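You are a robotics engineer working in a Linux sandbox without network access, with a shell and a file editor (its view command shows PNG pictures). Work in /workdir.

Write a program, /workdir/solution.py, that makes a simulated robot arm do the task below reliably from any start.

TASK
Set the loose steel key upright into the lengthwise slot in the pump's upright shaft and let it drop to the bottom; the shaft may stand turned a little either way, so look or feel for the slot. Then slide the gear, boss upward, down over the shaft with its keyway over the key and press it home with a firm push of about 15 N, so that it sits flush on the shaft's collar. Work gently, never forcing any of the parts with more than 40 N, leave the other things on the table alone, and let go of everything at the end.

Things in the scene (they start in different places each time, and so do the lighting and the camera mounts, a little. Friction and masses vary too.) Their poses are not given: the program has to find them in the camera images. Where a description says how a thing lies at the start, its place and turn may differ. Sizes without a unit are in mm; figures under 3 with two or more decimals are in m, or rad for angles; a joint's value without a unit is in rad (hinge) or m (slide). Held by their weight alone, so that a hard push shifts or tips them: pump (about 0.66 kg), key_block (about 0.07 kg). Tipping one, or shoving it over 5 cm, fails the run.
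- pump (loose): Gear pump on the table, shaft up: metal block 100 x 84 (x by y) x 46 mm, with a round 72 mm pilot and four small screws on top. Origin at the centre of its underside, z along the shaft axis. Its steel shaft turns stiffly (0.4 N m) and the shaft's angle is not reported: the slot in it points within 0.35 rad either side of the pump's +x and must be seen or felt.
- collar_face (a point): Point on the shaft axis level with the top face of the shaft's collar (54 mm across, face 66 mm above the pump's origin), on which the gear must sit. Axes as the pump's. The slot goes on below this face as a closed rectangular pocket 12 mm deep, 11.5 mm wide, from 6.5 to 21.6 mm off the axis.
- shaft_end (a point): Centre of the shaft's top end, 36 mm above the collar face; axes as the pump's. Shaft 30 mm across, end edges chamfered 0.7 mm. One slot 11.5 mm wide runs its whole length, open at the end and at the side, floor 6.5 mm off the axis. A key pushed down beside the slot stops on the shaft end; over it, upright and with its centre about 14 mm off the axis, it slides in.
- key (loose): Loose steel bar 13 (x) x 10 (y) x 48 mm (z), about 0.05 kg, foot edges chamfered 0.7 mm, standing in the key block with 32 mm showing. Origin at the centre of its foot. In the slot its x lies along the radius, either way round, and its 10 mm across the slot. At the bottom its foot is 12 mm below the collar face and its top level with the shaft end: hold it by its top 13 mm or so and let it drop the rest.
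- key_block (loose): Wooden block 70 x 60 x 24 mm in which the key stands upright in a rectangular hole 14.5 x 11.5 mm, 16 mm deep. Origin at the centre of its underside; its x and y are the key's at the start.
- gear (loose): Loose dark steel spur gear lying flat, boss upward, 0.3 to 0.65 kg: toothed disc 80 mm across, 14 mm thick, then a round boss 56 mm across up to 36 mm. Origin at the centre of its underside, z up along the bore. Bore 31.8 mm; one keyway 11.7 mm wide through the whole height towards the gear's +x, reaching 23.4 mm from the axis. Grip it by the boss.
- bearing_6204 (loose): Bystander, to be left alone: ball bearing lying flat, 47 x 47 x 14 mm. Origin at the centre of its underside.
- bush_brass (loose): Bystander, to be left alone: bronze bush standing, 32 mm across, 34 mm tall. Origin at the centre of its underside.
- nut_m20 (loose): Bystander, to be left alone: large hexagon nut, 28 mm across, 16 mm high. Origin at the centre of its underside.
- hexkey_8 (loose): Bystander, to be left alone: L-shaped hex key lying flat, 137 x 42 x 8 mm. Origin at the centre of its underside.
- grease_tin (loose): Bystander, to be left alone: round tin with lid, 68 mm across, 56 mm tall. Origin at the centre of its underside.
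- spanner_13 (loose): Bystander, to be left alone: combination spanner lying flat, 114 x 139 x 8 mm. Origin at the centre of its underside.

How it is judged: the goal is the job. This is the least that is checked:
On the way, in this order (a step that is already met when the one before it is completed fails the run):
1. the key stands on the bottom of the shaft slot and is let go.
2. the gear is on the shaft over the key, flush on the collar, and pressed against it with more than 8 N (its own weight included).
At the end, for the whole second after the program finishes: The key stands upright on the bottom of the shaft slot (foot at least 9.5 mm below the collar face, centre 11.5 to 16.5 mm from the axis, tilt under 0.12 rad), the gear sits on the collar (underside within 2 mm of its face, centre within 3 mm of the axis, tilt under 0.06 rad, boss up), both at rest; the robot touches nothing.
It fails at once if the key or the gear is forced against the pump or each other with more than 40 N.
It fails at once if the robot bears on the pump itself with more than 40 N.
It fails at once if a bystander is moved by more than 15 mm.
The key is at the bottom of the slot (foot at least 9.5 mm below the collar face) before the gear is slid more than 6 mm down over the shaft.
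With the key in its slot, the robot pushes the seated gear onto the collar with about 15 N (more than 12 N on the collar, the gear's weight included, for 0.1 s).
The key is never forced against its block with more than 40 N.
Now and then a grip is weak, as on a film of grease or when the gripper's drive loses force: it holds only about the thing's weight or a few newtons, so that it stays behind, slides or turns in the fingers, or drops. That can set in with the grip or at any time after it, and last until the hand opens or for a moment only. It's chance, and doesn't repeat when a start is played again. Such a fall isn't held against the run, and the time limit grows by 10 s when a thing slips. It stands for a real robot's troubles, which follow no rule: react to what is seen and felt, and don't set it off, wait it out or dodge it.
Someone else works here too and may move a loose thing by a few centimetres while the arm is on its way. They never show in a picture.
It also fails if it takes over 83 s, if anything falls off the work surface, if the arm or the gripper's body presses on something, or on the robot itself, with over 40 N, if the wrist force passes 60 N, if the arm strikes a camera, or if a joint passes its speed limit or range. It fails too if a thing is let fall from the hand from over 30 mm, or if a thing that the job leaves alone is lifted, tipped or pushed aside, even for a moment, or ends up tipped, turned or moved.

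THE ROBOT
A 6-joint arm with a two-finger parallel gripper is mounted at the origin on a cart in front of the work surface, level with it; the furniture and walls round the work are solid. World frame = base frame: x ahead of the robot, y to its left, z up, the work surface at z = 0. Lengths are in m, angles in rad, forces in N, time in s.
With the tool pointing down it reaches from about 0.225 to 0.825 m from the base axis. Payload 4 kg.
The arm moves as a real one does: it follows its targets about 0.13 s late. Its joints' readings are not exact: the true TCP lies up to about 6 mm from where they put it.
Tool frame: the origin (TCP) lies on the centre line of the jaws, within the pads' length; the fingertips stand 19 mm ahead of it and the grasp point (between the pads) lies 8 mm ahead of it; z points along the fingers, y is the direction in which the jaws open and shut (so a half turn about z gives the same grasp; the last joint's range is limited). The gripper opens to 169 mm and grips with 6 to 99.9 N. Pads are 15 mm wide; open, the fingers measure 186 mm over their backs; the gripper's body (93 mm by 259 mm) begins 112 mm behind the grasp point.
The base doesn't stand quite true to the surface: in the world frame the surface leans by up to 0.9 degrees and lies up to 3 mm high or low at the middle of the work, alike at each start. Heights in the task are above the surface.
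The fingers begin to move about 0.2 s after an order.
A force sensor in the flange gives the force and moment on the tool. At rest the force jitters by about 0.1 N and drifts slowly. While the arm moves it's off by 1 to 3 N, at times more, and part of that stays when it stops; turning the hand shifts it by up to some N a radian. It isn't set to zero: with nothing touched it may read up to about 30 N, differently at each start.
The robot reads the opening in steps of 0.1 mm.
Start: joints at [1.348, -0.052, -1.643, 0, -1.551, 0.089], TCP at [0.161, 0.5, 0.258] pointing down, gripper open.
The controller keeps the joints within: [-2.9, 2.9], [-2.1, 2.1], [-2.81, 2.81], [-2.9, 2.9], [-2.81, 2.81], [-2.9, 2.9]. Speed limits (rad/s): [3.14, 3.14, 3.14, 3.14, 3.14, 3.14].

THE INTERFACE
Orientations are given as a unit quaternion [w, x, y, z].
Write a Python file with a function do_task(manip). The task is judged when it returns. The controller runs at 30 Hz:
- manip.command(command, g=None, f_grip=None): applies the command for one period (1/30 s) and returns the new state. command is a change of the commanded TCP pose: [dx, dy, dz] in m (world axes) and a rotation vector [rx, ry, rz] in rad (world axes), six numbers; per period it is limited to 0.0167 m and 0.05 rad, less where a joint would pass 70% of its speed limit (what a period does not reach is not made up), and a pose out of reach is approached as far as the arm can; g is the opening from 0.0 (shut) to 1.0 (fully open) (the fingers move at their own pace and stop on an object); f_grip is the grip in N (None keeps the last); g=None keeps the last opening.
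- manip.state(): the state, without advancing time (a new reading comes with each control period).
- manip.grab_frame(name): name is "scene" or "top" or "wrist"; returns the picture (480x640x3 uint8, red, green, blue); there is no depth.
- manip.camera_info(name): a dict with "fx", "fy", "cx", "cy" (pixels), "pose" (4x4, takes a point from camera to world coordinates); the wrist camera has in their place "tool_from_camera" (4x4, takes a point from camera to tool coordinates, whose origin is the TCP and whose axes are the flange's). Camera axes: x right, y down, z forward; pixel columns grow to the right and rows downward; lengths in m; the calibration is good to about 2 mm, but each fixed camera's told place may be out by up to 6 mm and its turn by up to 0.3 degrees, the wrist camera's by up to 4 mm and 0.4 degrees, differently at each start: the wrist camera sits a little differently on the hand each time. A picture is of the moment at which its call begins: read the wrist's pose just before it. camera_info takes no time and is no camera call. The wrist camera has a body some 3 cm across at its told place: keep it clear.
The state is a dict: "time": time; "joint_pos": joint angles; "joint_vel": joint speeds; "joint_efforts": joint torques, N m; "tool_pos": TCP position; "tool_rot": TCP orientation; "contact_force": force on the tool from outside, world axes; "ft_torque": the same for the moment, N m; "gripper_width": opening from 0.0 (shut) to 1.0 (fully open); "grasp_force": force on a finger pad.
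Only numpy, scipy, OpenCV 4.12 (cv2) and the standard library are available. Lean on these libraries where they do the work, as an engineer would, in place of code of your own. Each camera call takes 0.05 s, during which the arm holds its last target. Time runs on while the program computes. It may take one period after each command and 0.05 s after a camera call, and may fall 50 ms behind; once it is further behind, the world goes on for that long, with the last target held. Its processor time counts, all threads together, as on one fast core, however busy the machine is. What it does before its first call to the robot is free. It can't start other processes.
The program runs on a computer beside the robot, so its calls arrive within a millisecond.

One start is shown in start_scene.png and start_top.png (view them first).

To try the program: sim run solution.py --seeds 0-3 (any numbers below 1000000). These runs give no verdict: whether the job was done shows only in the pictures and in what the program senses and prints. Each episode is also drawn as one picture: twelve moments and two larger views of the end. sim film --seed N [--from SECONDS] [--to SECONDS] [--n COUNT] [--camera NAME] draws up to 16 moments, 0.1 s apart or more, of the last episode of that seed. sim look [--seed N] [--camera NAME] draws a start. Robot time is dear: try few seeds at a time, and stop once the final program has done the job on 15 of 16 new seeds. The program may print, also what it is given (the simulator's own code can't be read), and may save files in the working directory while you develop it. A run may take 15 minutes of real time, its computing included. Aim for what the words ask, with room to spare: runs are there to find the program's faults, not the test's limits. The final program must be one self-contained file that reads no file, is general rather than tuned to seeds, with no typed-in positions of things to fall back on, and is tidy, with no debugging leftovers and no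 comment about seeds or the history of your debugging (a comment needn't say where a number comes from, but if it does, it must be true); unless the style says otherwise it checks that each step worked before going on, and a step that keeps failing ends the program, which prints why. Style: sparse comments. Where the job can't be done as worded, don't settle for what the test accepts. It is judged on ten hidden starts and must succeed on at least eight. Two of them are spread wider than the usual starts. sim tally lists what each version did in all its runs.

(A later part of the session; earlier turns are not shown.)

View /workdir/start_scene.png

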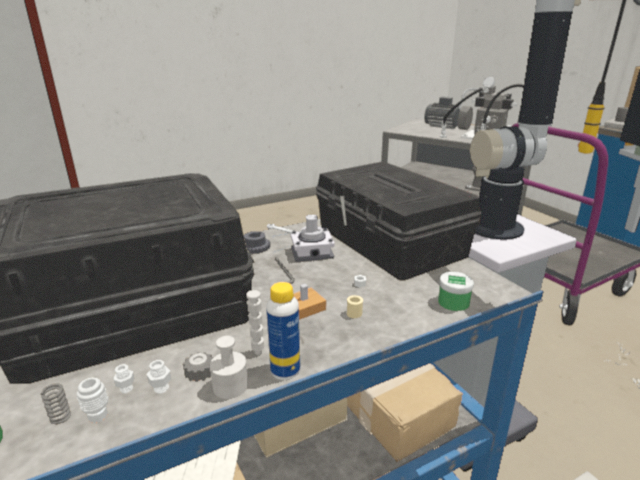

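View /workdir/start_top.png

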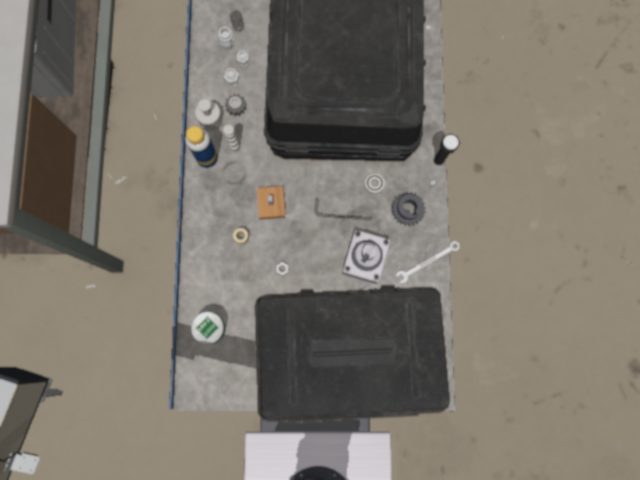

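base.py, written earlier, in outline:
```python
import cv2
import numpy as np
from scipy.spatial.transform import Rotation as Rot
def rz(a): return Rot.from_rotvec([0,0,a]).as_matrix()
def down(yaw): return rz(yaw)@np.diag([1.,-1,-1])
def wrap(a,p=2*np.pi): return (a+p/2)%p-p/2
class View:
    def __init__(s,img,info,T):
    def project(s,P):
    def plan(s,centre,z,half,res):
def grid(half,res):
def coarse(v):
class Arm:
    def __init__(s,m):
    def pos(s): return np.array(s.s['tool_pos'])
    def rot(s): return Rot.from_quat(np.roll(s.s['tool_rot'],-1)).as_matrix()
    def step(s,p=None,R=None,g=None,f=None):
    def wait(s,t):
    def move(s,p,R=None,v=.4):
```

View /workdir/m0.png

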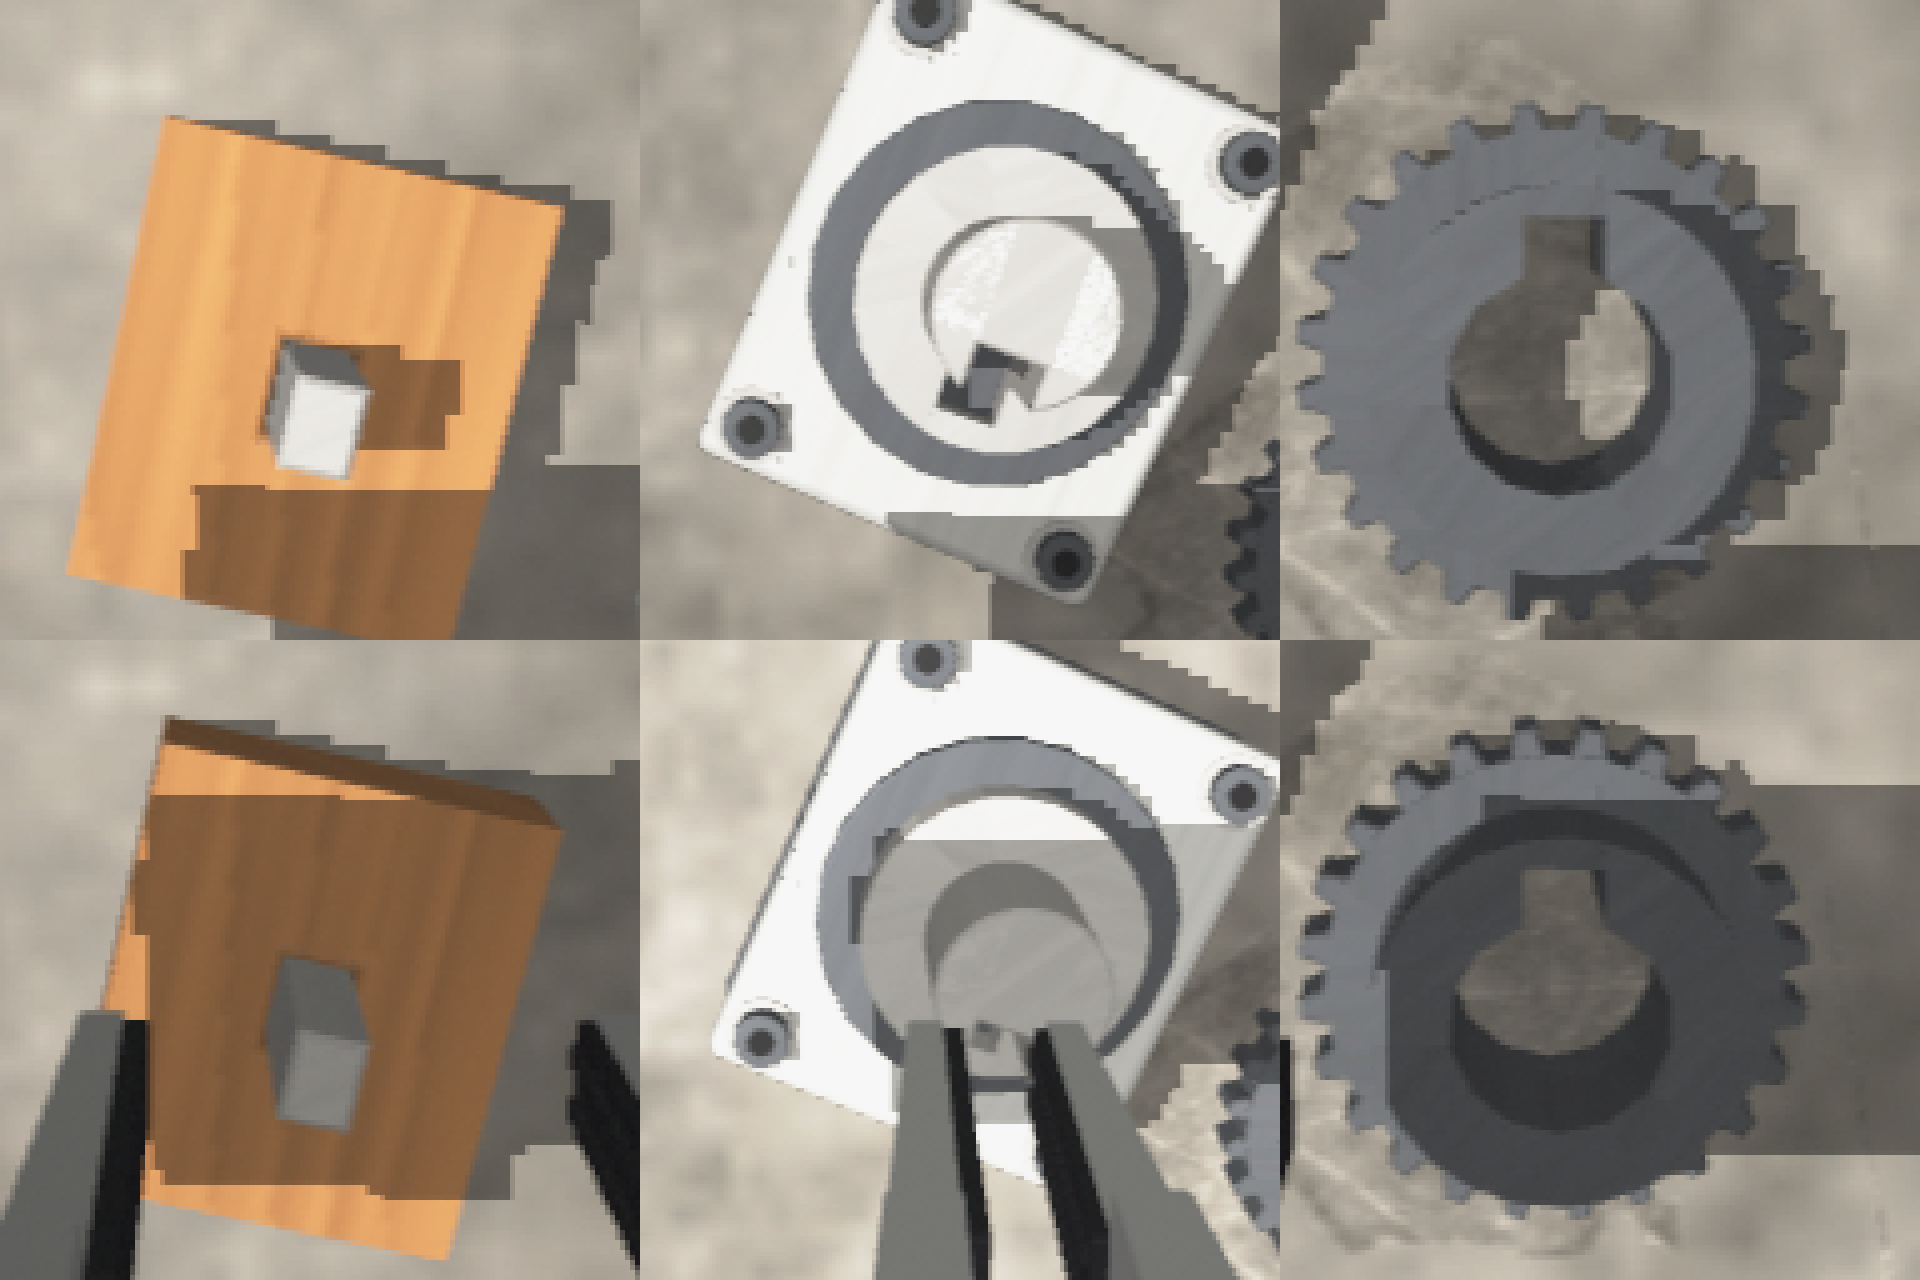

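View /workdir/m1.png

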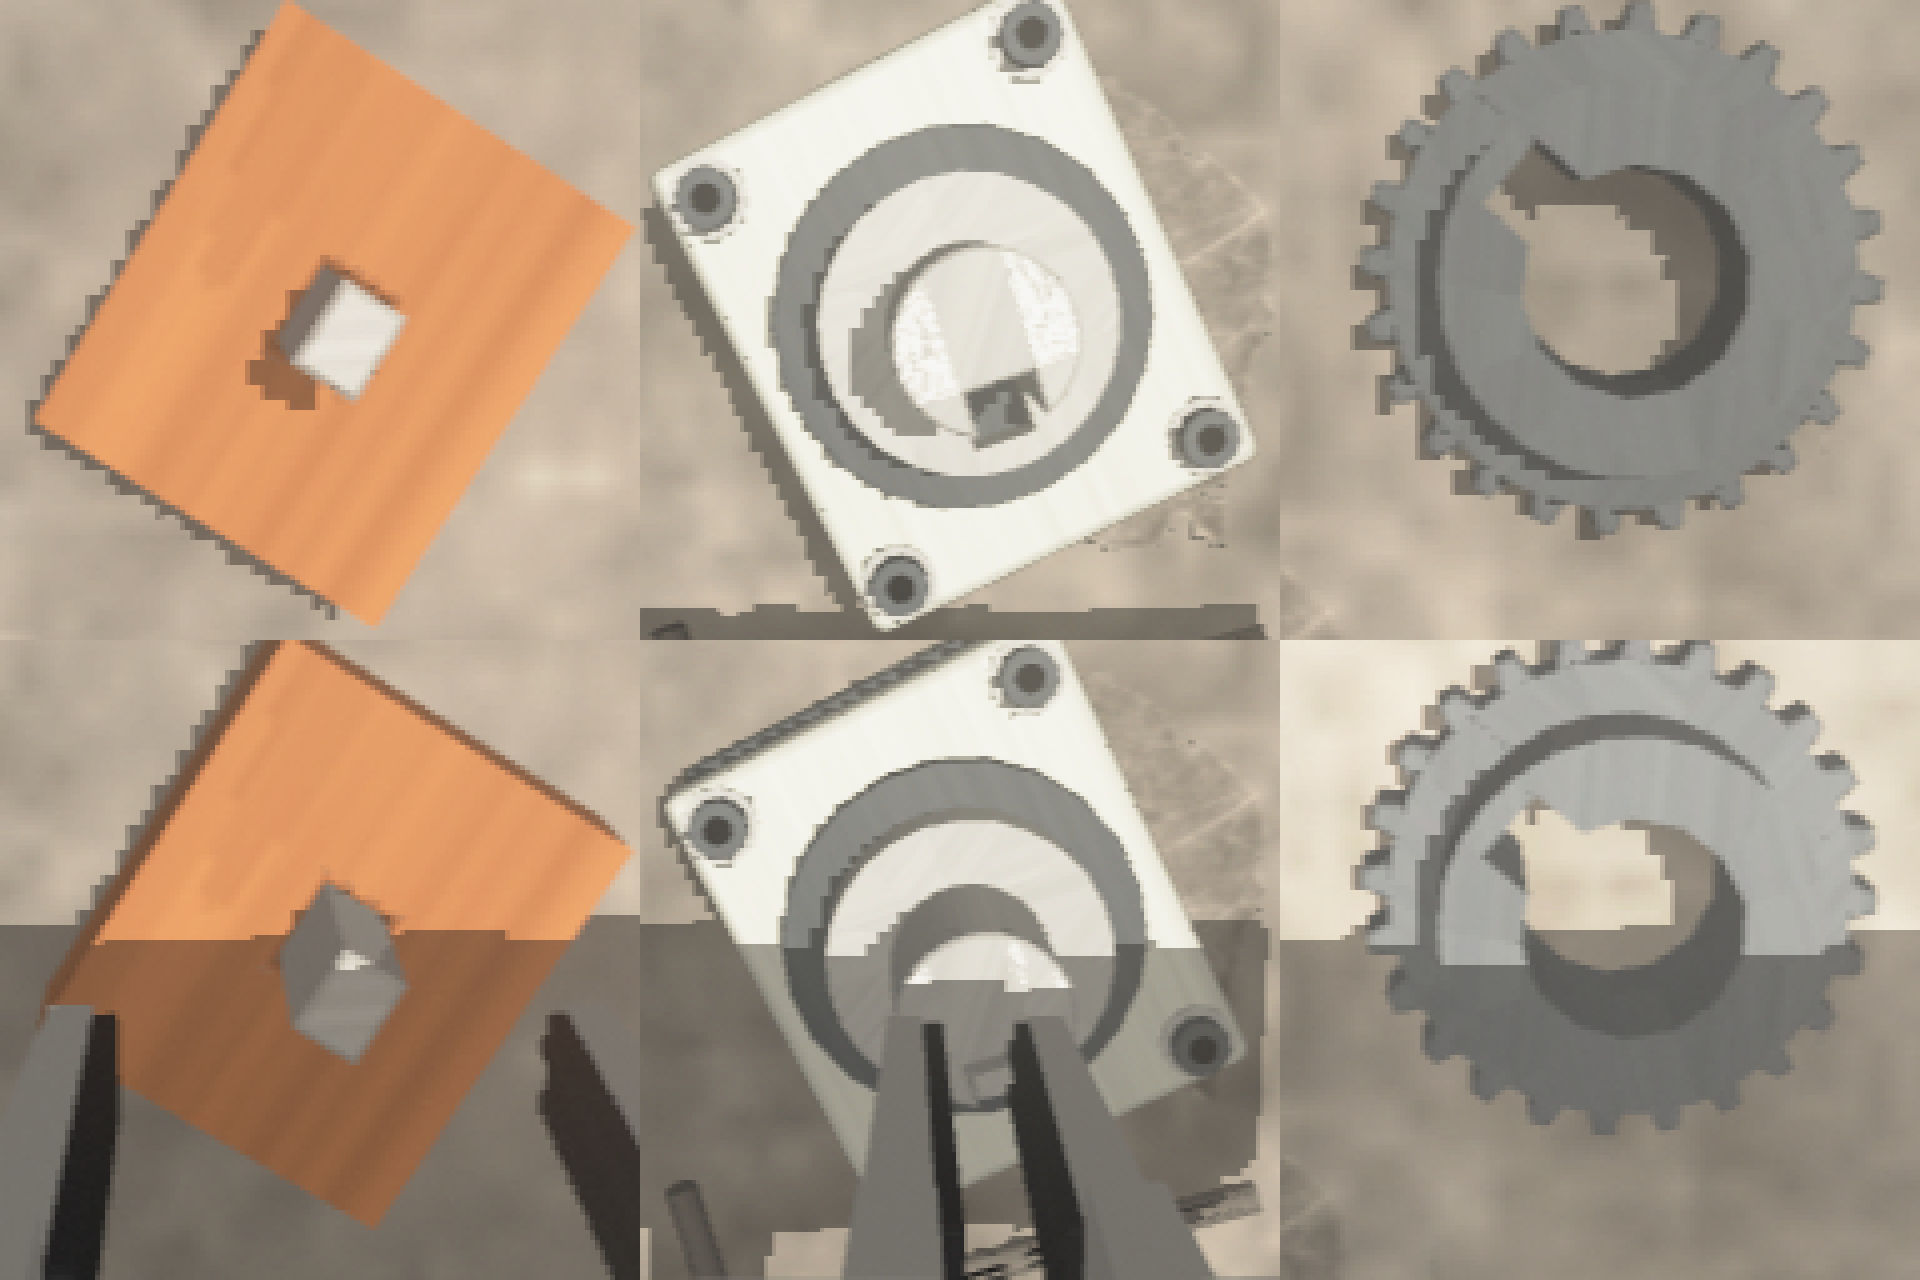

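```bash
cd /workdir; cat > t5.py <<'E'
from base import *
import pickle,glob
fs=sorted(glob.glob('d/e*.pk'))
V,_=pickle.load(open(fs[0],'rb'));W=[View(*v[1:4]) for v in V]
def tri(*obs):
    A=0;B=0;L=[]
    for i,u in obs:
        v=W[i];d=v.R@np.r_[(np.array(u)%[640,480]-v.c)/v.f,1];d/=np.linalg.norm(d);M=np.eye(3)-np.outer(d,d);A=A+M;B=B+M@v.t
    p=np.linalg.solve(A,B);return p.round(3),np.linalg.norm(M@(p-v.t)).round(4)
print('near top rib',tri((12,(410,747)),(13,(848,745))),tri((13,(1131,730)),(14,(1593,729))))
print('near corners',tri((12,(331,722)),(13,(776,725))),tri((13,(1203,701)),(14,(1662,700))))
print('near latch',tri((13,(1068,670)),(14,(1555,668))))
print('far',tri((16,(820,1045)),(17,(1680,1043))),tri((16,(790,1105)),(17,(1628,1105))))
print('bottle',tri((16,(625,1118)),(17,(1423,1120))),'torch',tri((15,(423,1114)),(16,(1222,1115))))
P=[]
for f in sorted(glob.glob('d/s*.pk')):
    D=pickle.load(open(f,'rb'));P.append(View(*D['top'],D['top'][1]['pose']))
P.append(W[0])
I=[]
for v in P:
    im=v.plan((.6,0),0,(.3,.4),.001)[0]
    for k in range(0,600,100):cv2.line(im,(k,0),(k,800),(255,0,0))
    for k in range(0,800,100):cv2.line(im,(0,k),(600,k),(255,0,0))
    I.append(im)
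cv2.imwrite('m0.png',np.hstack(I)[...,::-1])
I=[]
for im in (D['wrist'][0],W[7].img,W[1].img):
    I.append(cv2.resize(im[260:375,130:610],None,fx=4,fy=4,interpolation=cv2.INTER_NEAREST))
ci=D['wrist'][1];v=View(None,ci,ci['tool_from_camera'])
for im,w in zip(I,(169,84.5,50.7)):
    for s in(-1,1):
        p=v.project(np.array([[7.5,s*w/2,-20],[7.5,s*w/2,19],[-7.5,s*w/2,19],[-7.5,s*w/2,-20]])*MM)
        cv2.polylines(im,[(((p-[130,260])*4+1.5)*16).astype('i4')],False,(255,0,0),1,cv2.LINE_AA,4)
cv2.imwrite('m1.png',np.vstack(I)[...,::-1])
E
python3 t5.py
```

View /workdir/m0.png

View /workdir/m1.png

```text
near top rib (array([0.403, 0.06 , 0.17 ]), np.float64(0.0006)) (array([ 0.415, -0.178,  0.165]), np.float64(0.0006))
near corners (array([0.418, 0.126, 0.154]), np.float64(0.0017)) (array([ 0.44 , -0.236,  0.165]), np.float64(0.0006))
near latch (array([ 0.459, -0.14 ,  0.099]), np.float64(0.0012))
far (array([0.822, 0.061, 0.222]), np.float64(0.0008)) (array([0.782, 0.094, 0.201]), np.float64(0.0001))
bottle (array([0.786, 0.06 , 0.629]), np.float64(0.0001)) torch (array([ 0.773, -0.282,  0.124]), np.float64(0.0002))
```

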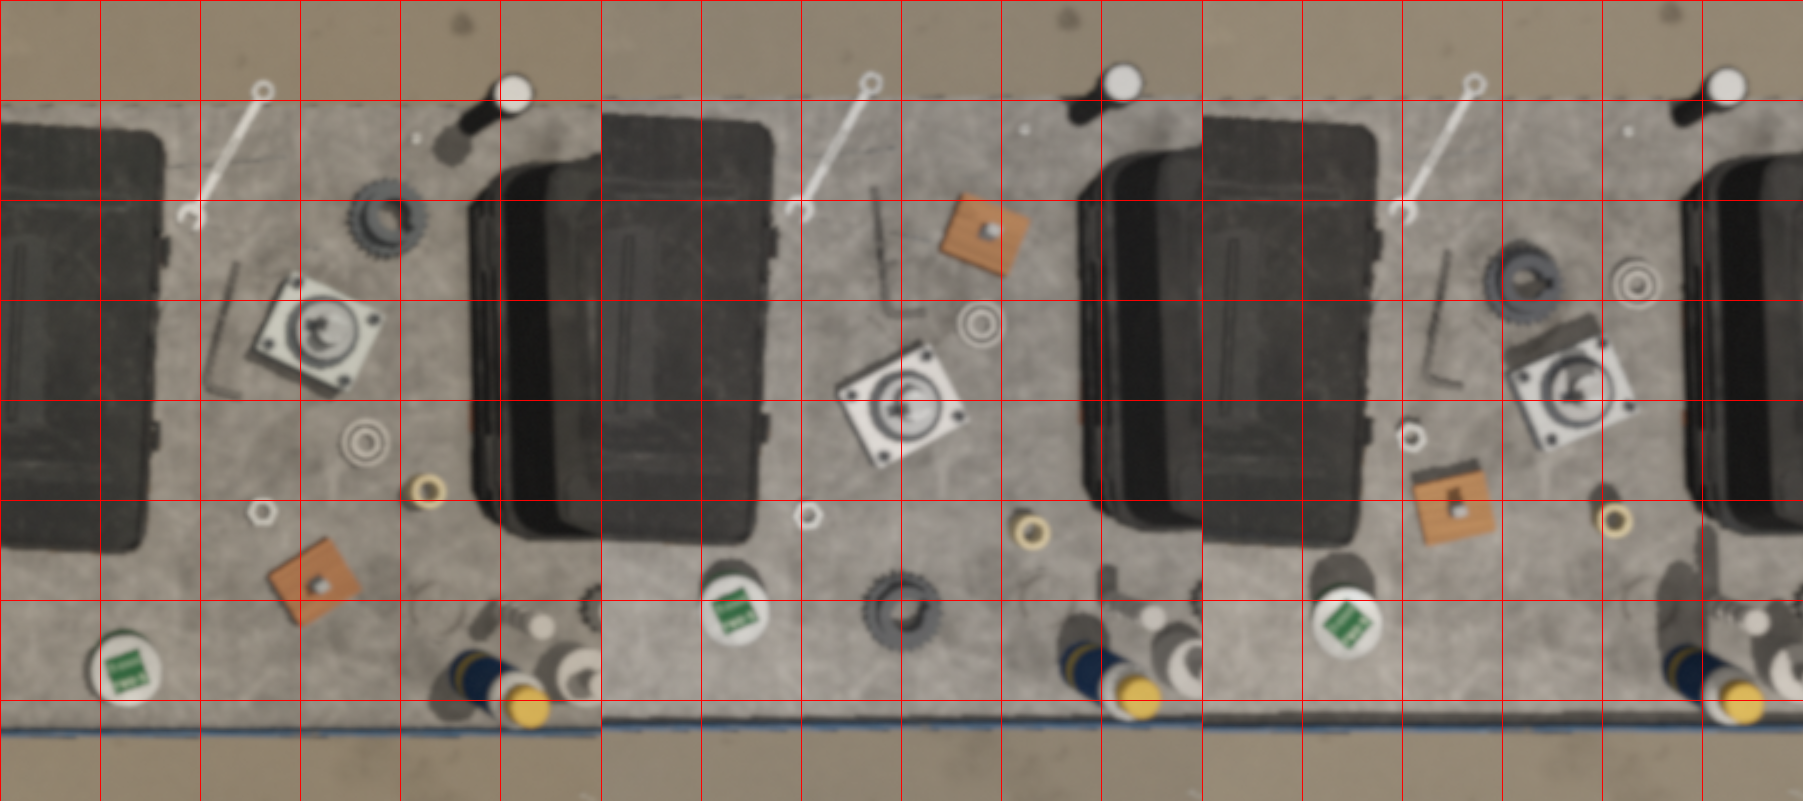

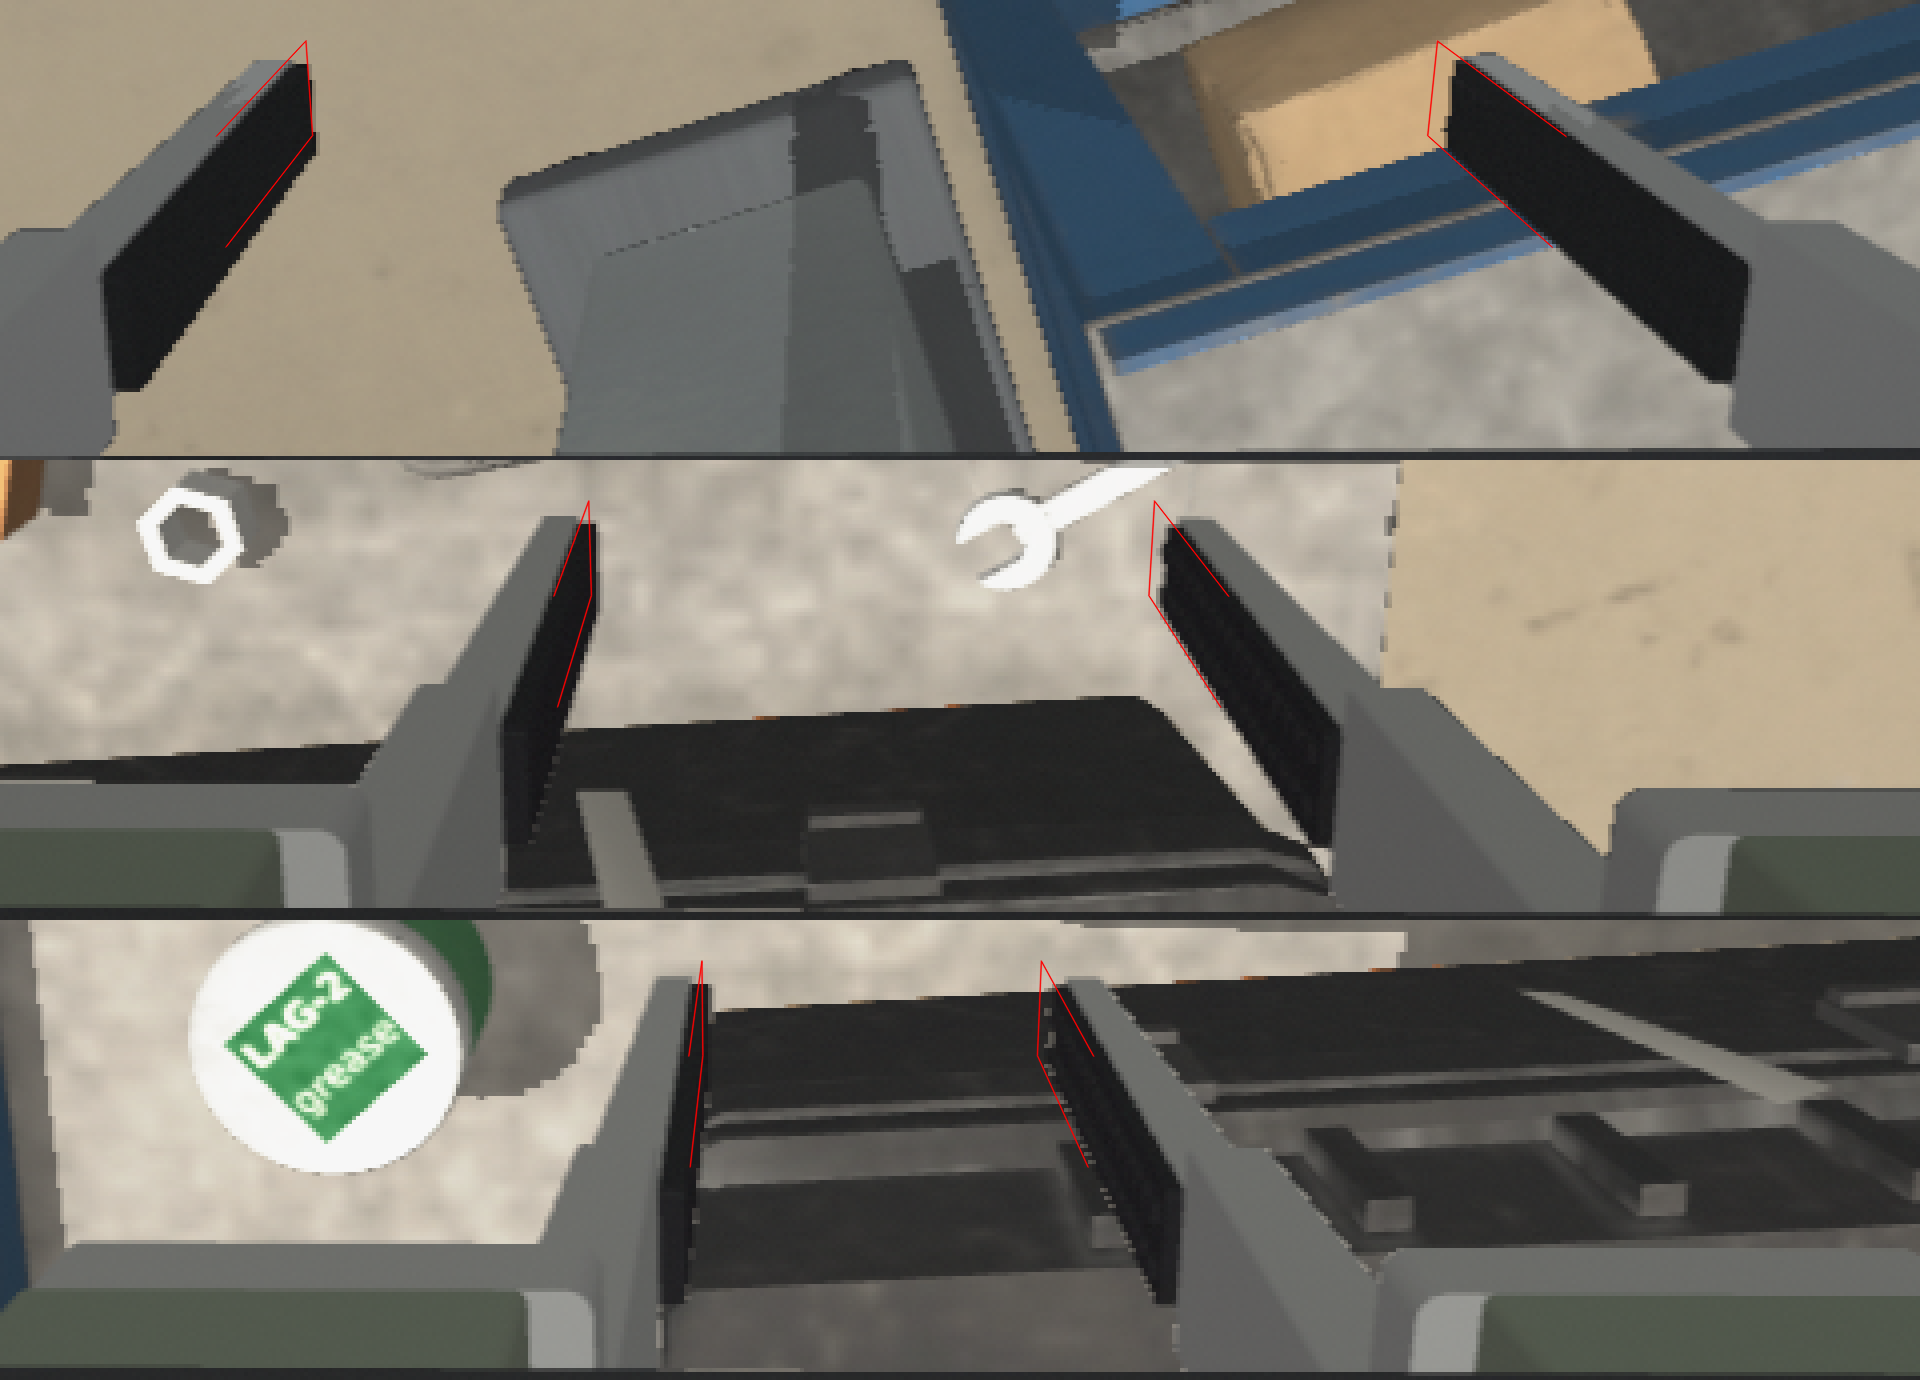

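```bash
cd /workdir; cat > vis.py <<'E'
from base import *
def pose(p,R=np.eye(3)):
    T=np.eye(4);T[:3,:3]=R;T[:3,3]=p;return T
def yaw_of(T): return np.arctan2(T[1,0],T[0,0])
def line(a,b,sign=0,step=1.5,trim=1.):
    a,b=np.array(a,float),np.array(b,float);L=np.linalg.norm(b-a);d=(b-a)/L
    s=np.linspace(trim,L-trim,max(2,int(L/step)))[:,None]
    return np.hstack([(a+s*d)*MM,0*s+d,0*s+sign])
def ring(r,z,sign=0,at=(0,0),gap=0.,step=2.):
    n=max(10,int(2*(np.pi-gap)*r/step));a=gap+(np.arange(n)+.5)/n*2*(np.pi-gap);c,s=np.cos(a),np.sin(a)
    return np.column_stack([(at[0]+r*c)*MM,(at[1]+r*s)*MM,0*a+z*MM,-s,c,0*a,0*a+sign])
def path(pts,z,**k): return np.vstack([line((*a,z),(*b,z),**k) for a,b in zip(pts,pts[1:])])
def box(x,y,z,**k): return path([(x,y),(-x,y),(-x,-y),(x,-y),(x,y)],z,**k)
def placed(E,T): return np.column_stack([E[:,:3]@T[:3,:3].T+T[:3,3],E[:,3:6]@T[:3,:3].T,E[:,6]])
def trace(v,E):
    u=v.project(E[:,:3]);t=v.project(E[:,:3]+1e-4*E[:,3:6])-u;t/=np.linalg.norm(t,axis=1,keepdims=True)
    return u,np.column_stack([t[:,1],-t[:,0]])
def contrast(v,E,u,n,offs):
    if not hasattr(v,'fl'): v.fl=v.img.astype('f4')
    def at(o):
        q=(u[:,None]+o[None,:,None]*n[:,None]).astype('f4');return cv2.remap(v.fl,q,None,cv2.INTER_LINEAR,borderMode=cv2.BORDER_REPLICATE)
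    d=at(offs+.75)-at(offs-.75)
    return np.where(E[:,6:]*d.sum(2)<0,0,np.sqrt((d*d).mean(2)))
def measure(v,E,reach):
    u,n=trace(v,E);offs=np.arange(-reach-.5,reach+.51,.5)
    g=contrast(v,E,u,n,offs);l,c,r=g[:,:-2],g[:,1:-1],g[:,2:]
    sc=np.where((c>=l)&(c>r)&(c>3),np.sqrt(c)*np.exp(-.5*(offs[1:-1]/reach)**2),0)
    k=sc.argmax(1);i=np.arange(len(k));l,c,r=l[i,k],c[i,k],r[i,k]
    e=offs[1:-1][k]+np.clip(.25*(l-r)/np.minimum(l-2*c+r,-1e-6),-.25,.25)
    return u,n,e,np.where(sc[i,k]>0,np.minimum(c/15,1),0)
def fit(v,model,T,free=(0,1,2,5),reaches=(5,4,3,2,1.5,1.5)):
    T=T.copy();free=list(free)
    for reach in reaches:
        E=placed(model,T);u,n,e,w0=measure(v,E,reach);P=E[:,:3]
        G=np.column_stack([((v.project(P+1e-5*a)-u)*n).sum(1)/1e-5 for a in np.eye(3)])
        J=np.hstack([G,np.cross(P-T[:3,3],G)])[:,free];w=w0;x=np.zeros(6)
        for _ in range(4):
            x[free]=np.linalg.solve(J.T@(J*w[:,None])+np.diag(np.array([1e5,1e5,1e5,1e2,1e2,1e2])[free]),J.T@(w*e));r=e-J@x[free];w=w0/(1+(r/(.25*reach))**2)
        T[:3,3]+=x[:3];T[:3,:3]=Rot.from_rotvec(x[3:]).as_matrix()@T[:3,:3]
    return T,np.mean((w0>0)&(abs(r)<.7))
def draw(v,Es,c,h=80,k=4):
    u0=v.project(c).astype(int)-h
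    im=cv2.warpAffine(v.img[...,::-1].copy(),np.array([[k,0,-u0[0]*k],[0,k,-u0[1]*k]],float),(2*h*k,2*h*k),flags=cv2.INTER_CUBIC)
    for E in Es:
        for p in (v.project(E[:,:3])-u0)*k: cv2.circle(im,(int(p[0]*16),int(p[1]*16)),16,(0,0,255),-1,cv2.LINE_AA,4)
    return im
E
cat > t6.py <<'E'
from vis import *
import pickle,glob
np.set_printoptions(precision=2,suppress=True,linewidth=150)
rows=[]
for f in sorted(glob.glob('d/e*.pk')):
    V,_=pickle.load(open(f,'rb'));W=[View(*v[1:4]) for v in V];c=coarse(W[0]);row=[]
    for i,n,M,zs in((5,'pump',np.vstack([ring(27,66,1),box(50,42,46,step=4,trim=6)]),(.05,)),(8,'gear',np.vstack([ring(15.9,36,gap=.45),ring(28,36)]),(.014,.036))):
        v=W[i];c=coarse(W[i-1]);T=pose([*c[n][0],0],rz(c[n][1]));T,q=fit(v,M,T,(0,1,5) if n=='pump' else (0,1),(8,6,4,3,2));print(n,T[:3,3]/MM,q,c[n][2])
        for z in zs:
            im=v.plan(T[:2,3],z,.06,.0002)[0]
            if n=='pump': im=cv2.warpAffine(im,cv2.getRotationMatrix2D((300,300),np.degrees(yaw_of(T)),1),(601,601))
            im[::50,::3]=im[::3,::50]=(255,0,0);row.append(im)
    rows.append(np.hstack(row))
cv2.imwrite('m0.png',np.vstack(rows)[...,::-1])
E
python3 t6.py
```

View /workdir/m0.png

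```text
pump [667.23 -15.91   0.  ] 0.6761363636363636 0.6035037636756897
gear [ 608.22 -111.55    0.  ] 0.6976744186046512 0.658380925655365
pump [611.18 -66.98   0.  ] 0.6136363636363636 0.6581609845161438
gear [ 686.63 -181.77    0.  ] 0.5503875968992248 0.7040109634399414
```

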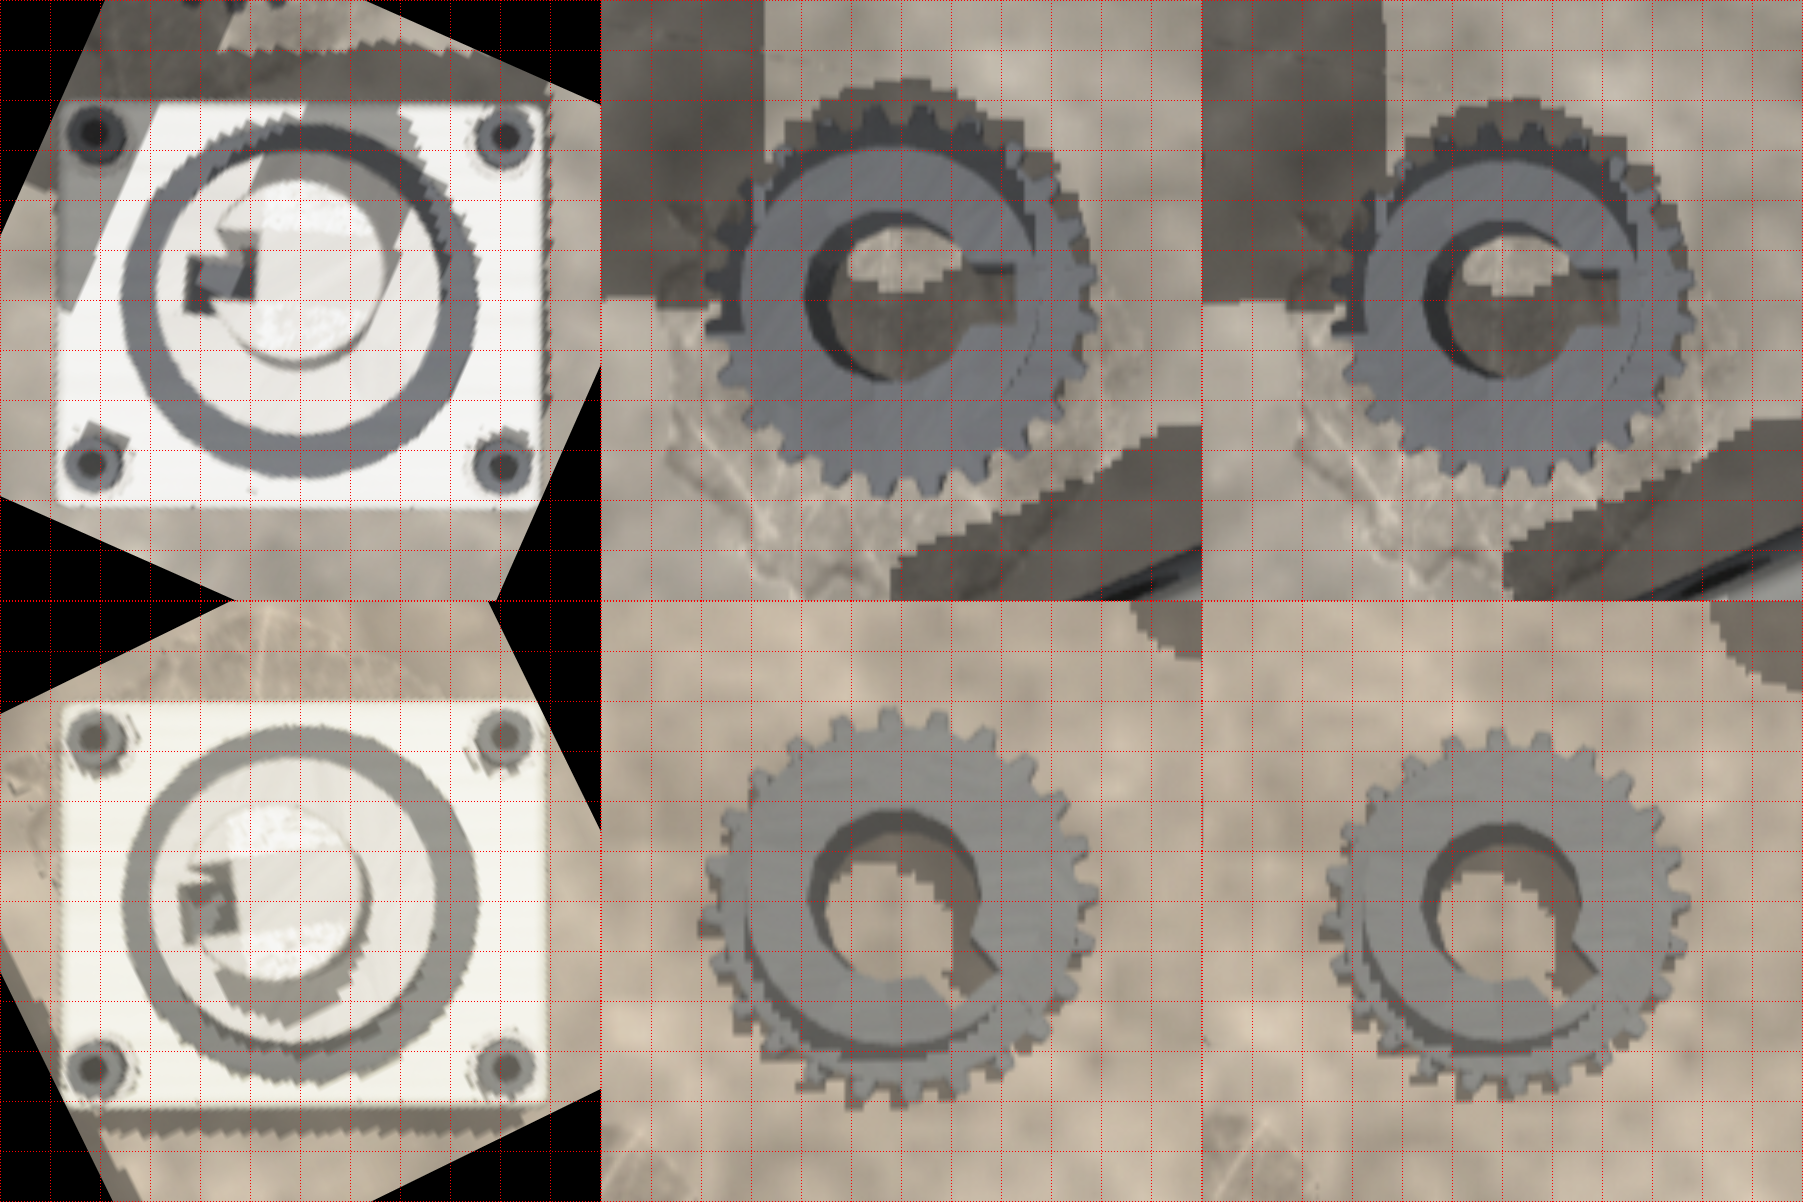

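```bash
cd /workdir; cat > t7.py <<'E'
from vis import *
import pickle,glob
from scipy.optimize import least_squares
np.set_printoptions(precision=2,suppress=True,linewidth=170)
def R_(r,r0,z,sign=0,at=(0,0),**k):
    E=ring(r0,z,sign,**k);E[:,:2]*=r/r0;E[:,:2]+=np.array(at)*MM;return E
def pump(q):
    zp,rp,zs,sx,sy,rs,rc,rh,rsh=q
    return np.vstack([R_(rc,27,66,1),R_(rp,36,zp,-1),R_(rsh,14.6,102)]+[R_(r,r0,zs,-1,(a*sx,b*sy),step=1.2) for a in(-1,1) for b in(-1,1) for r,r0 in((rs,2.8),(rh,6))])
q=np.array([50,36,50,41,33,2.8,27,6,14.6])
obs=[]
for k,f in enumerate(sorted(glob.glob('d/e*.pk'))):
    V,_=pickle.load(open(f,'rb'));W=[View(*v[1:4]) for v in V];c=coarse(W[4])
    T0=pose([*c['pump'][0],0],rz(c['pump'][1]));T0,_=fit(W[5],pump(q),T0)
    for i in(4,5,6,7,8,9,15,16,17):
        T,s=fit(W[i],pump(q),T0);T,s=fit(W[i],pump(q),T,range(6),(2,2,1.5,1.5));obs.append([k,i,W[i],T,V[i]])
for it in range(4):
    ms=[measure(o[2],placed(pump(q),o[3]),1.5) for o in obs]
    def upd(T,x): return pose(T[:3,3]+x[:3]*MM,Rot.from_rotvec(x[3:]*.01).as_matrix()@T[:3,:3])
    def res(x):
        M=pump(x[:9]);r=[]
        for j,(o,(u,n,e,w)) in enumerate(zip(obs,ms)):
            r.append(w*(((o[2].project(placed(M,upd(o[3],x[9+6*j:15+6*j]))[:,:3])-u)*n).sum(1)-e))
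        return np.concatenate(r+[np.repeat(x[3]-41,200)*3])
    s=least_squares(res,np.r_[q,np.zeros(6*len(obs))],loss='cauchy',f_scale=.3,max_nfev=8);q=s.x[:9];print(q,np.median(abs(s.fun)))
    for j,o in enumerate(obs):o[3]=upd(o[3],s.x[9+6*j:15+6*j])
for o in obs:
    T=o[3];T4,sc=fit(o[2],pump(q),pose(T[:3,3],rz(yaw_of(T))),reaches=(2,1.5,1.5,1.5))
    print(o[:2],o[4][4]['tool_pos']/MM,(T@[0,0,.066,1])[:3]/MM,np.degrees(T[:2,2]),np.degrees(yaw_of(T)).round(2),(T4@[0,0,.066,1])[:3]/MM,sc.round(2))
pickle.dump(q,open('q.pk','wb'))
E
time python3 t7.py
```

```text
[48.64 36.03 49.13 41.   33.    2.59 26.92  6.02 14.62] 0.16830618838090083
[48.58 36.03 49.07 41.   33.    2.57 26.92  6.02 14.63] 0.1599248088066751
[48.59 36.03 49.07 41.   33.    2.57 26.92  6.02 14.65] 0.16057454322910758
[48.58 36.03 49.06 41.   32.99  2.57 26.92  6.02 14.66] 0.1611159702835715
[0, 4] [605.75 -23.16 220.24] [667.31 -15.48  65.05] [ 0.25 -0.43] -23.42 [667.26 -15.41  65.27] 0.91
[0, 5] [606.02  -8.86 142.53] [667.19 -16.02  64.93] [ 0.58 -0.33] -23.58 [667.07 -15.95  65.22] 0.89
[0, 6] [665.84  -8.59 142.04] [667.35 -15.84  65.09] [ 1.04 -0.48] -23.47 [667.22 -15.72  65.39] 0.71
[0, 7] [ 557.95 -133.24  220.09] [668.41 -15.24  66.49] [ 0.29 -0.91] -23.36 [668.29 -15.14  66.94] 0.84
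[0, 8] [ 558.12 -119.07  110.9 ] [668.1  -15.92  66.37] [-0.   -1.11] -23.55 [668.03 -15.78  66.5 ] 0.66
[0, 9] [ 617.86 -118.98  100.07] [668.32 -15.78  66.59] [ 0.68 -1.18] -23.54 [668.17 -15.69  67.01] 0.68
[0, 15] [ 701.38 -200.94  300.51] [669.46 -14.56  67.44] [ 0.88 -0.86] -23.32 [669.62 -14.89  68.55] 0.73
[0, 16] [701.84 -50.27 300.06] [667.95 -14.85  65.2 ] [ 0.96 -0.27] -23.28 [668.03 -14.81  66.44] 0.85
[0, 17] [701.96  98.74 300.3 ] [666.85 -15.61  64.67] [ 0.77 -0.15] -23.27 [666.76 -15.49  64.96] 0.84
[1, 4] [553.35 -81.04 220.03] [611.15 -66.05  65.28] [ 0.48 -1.31] 25.92 [611.03 -65.76  65.2 ] 0.9
[1, 5] [554.14 -67.   142.85] [611.23 -67.    65.52] [ 0.9  -1.12] 25.87 [610.98 -66.71  65.63] 0.84
[1, 6] [613.83 -67.03 142.  ] [611.3  -67.08  66.15] [ 1.17 -1.06] 25.94 [611.09 -66.75  66.54] 0.67
[1, 7] [ 621.13 -192.78  220.25] [611.86 -65.81  67.63] [ 0.85 -1.65] 26.02 [611.91 -65.7   68.48] 0.78
[1, 8] [ 622.16 -179.16  110.63] [611.99 -67.03  68.01] [ 1.33 -1.94] 25.99 [611.81 -66.78  67.2 ] 0.5
[1, 9] [ 681.78 -178.98  100.15] [611.41 -66.99  65.79] [-1.09 -1.16] 25.79 [611.89 -66.94  67.17] 0.24
[1, 15] [ 701.38 -200.93  300.51] [611.87 -65.4   67.75] [ 0.98 -1.56] 26.08 [611.86 -65.22  67.71] 0.74
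[1, 16] [701.83 -50.27 300.06] [610.95 -66.15  65.  ] [ 0.75 -1.58] 25.89 [610.64 -65.78  64.35] 0.56
[1, 17] [701.96  98.74 300.3 ] [611.2  -66.54  65.27] [ 0.57 -1.22] 26.03 [610.91 -66.52  64.92] 0.73

real	0m16.046s
user	0m36.482s
sys	0m0.530s
```

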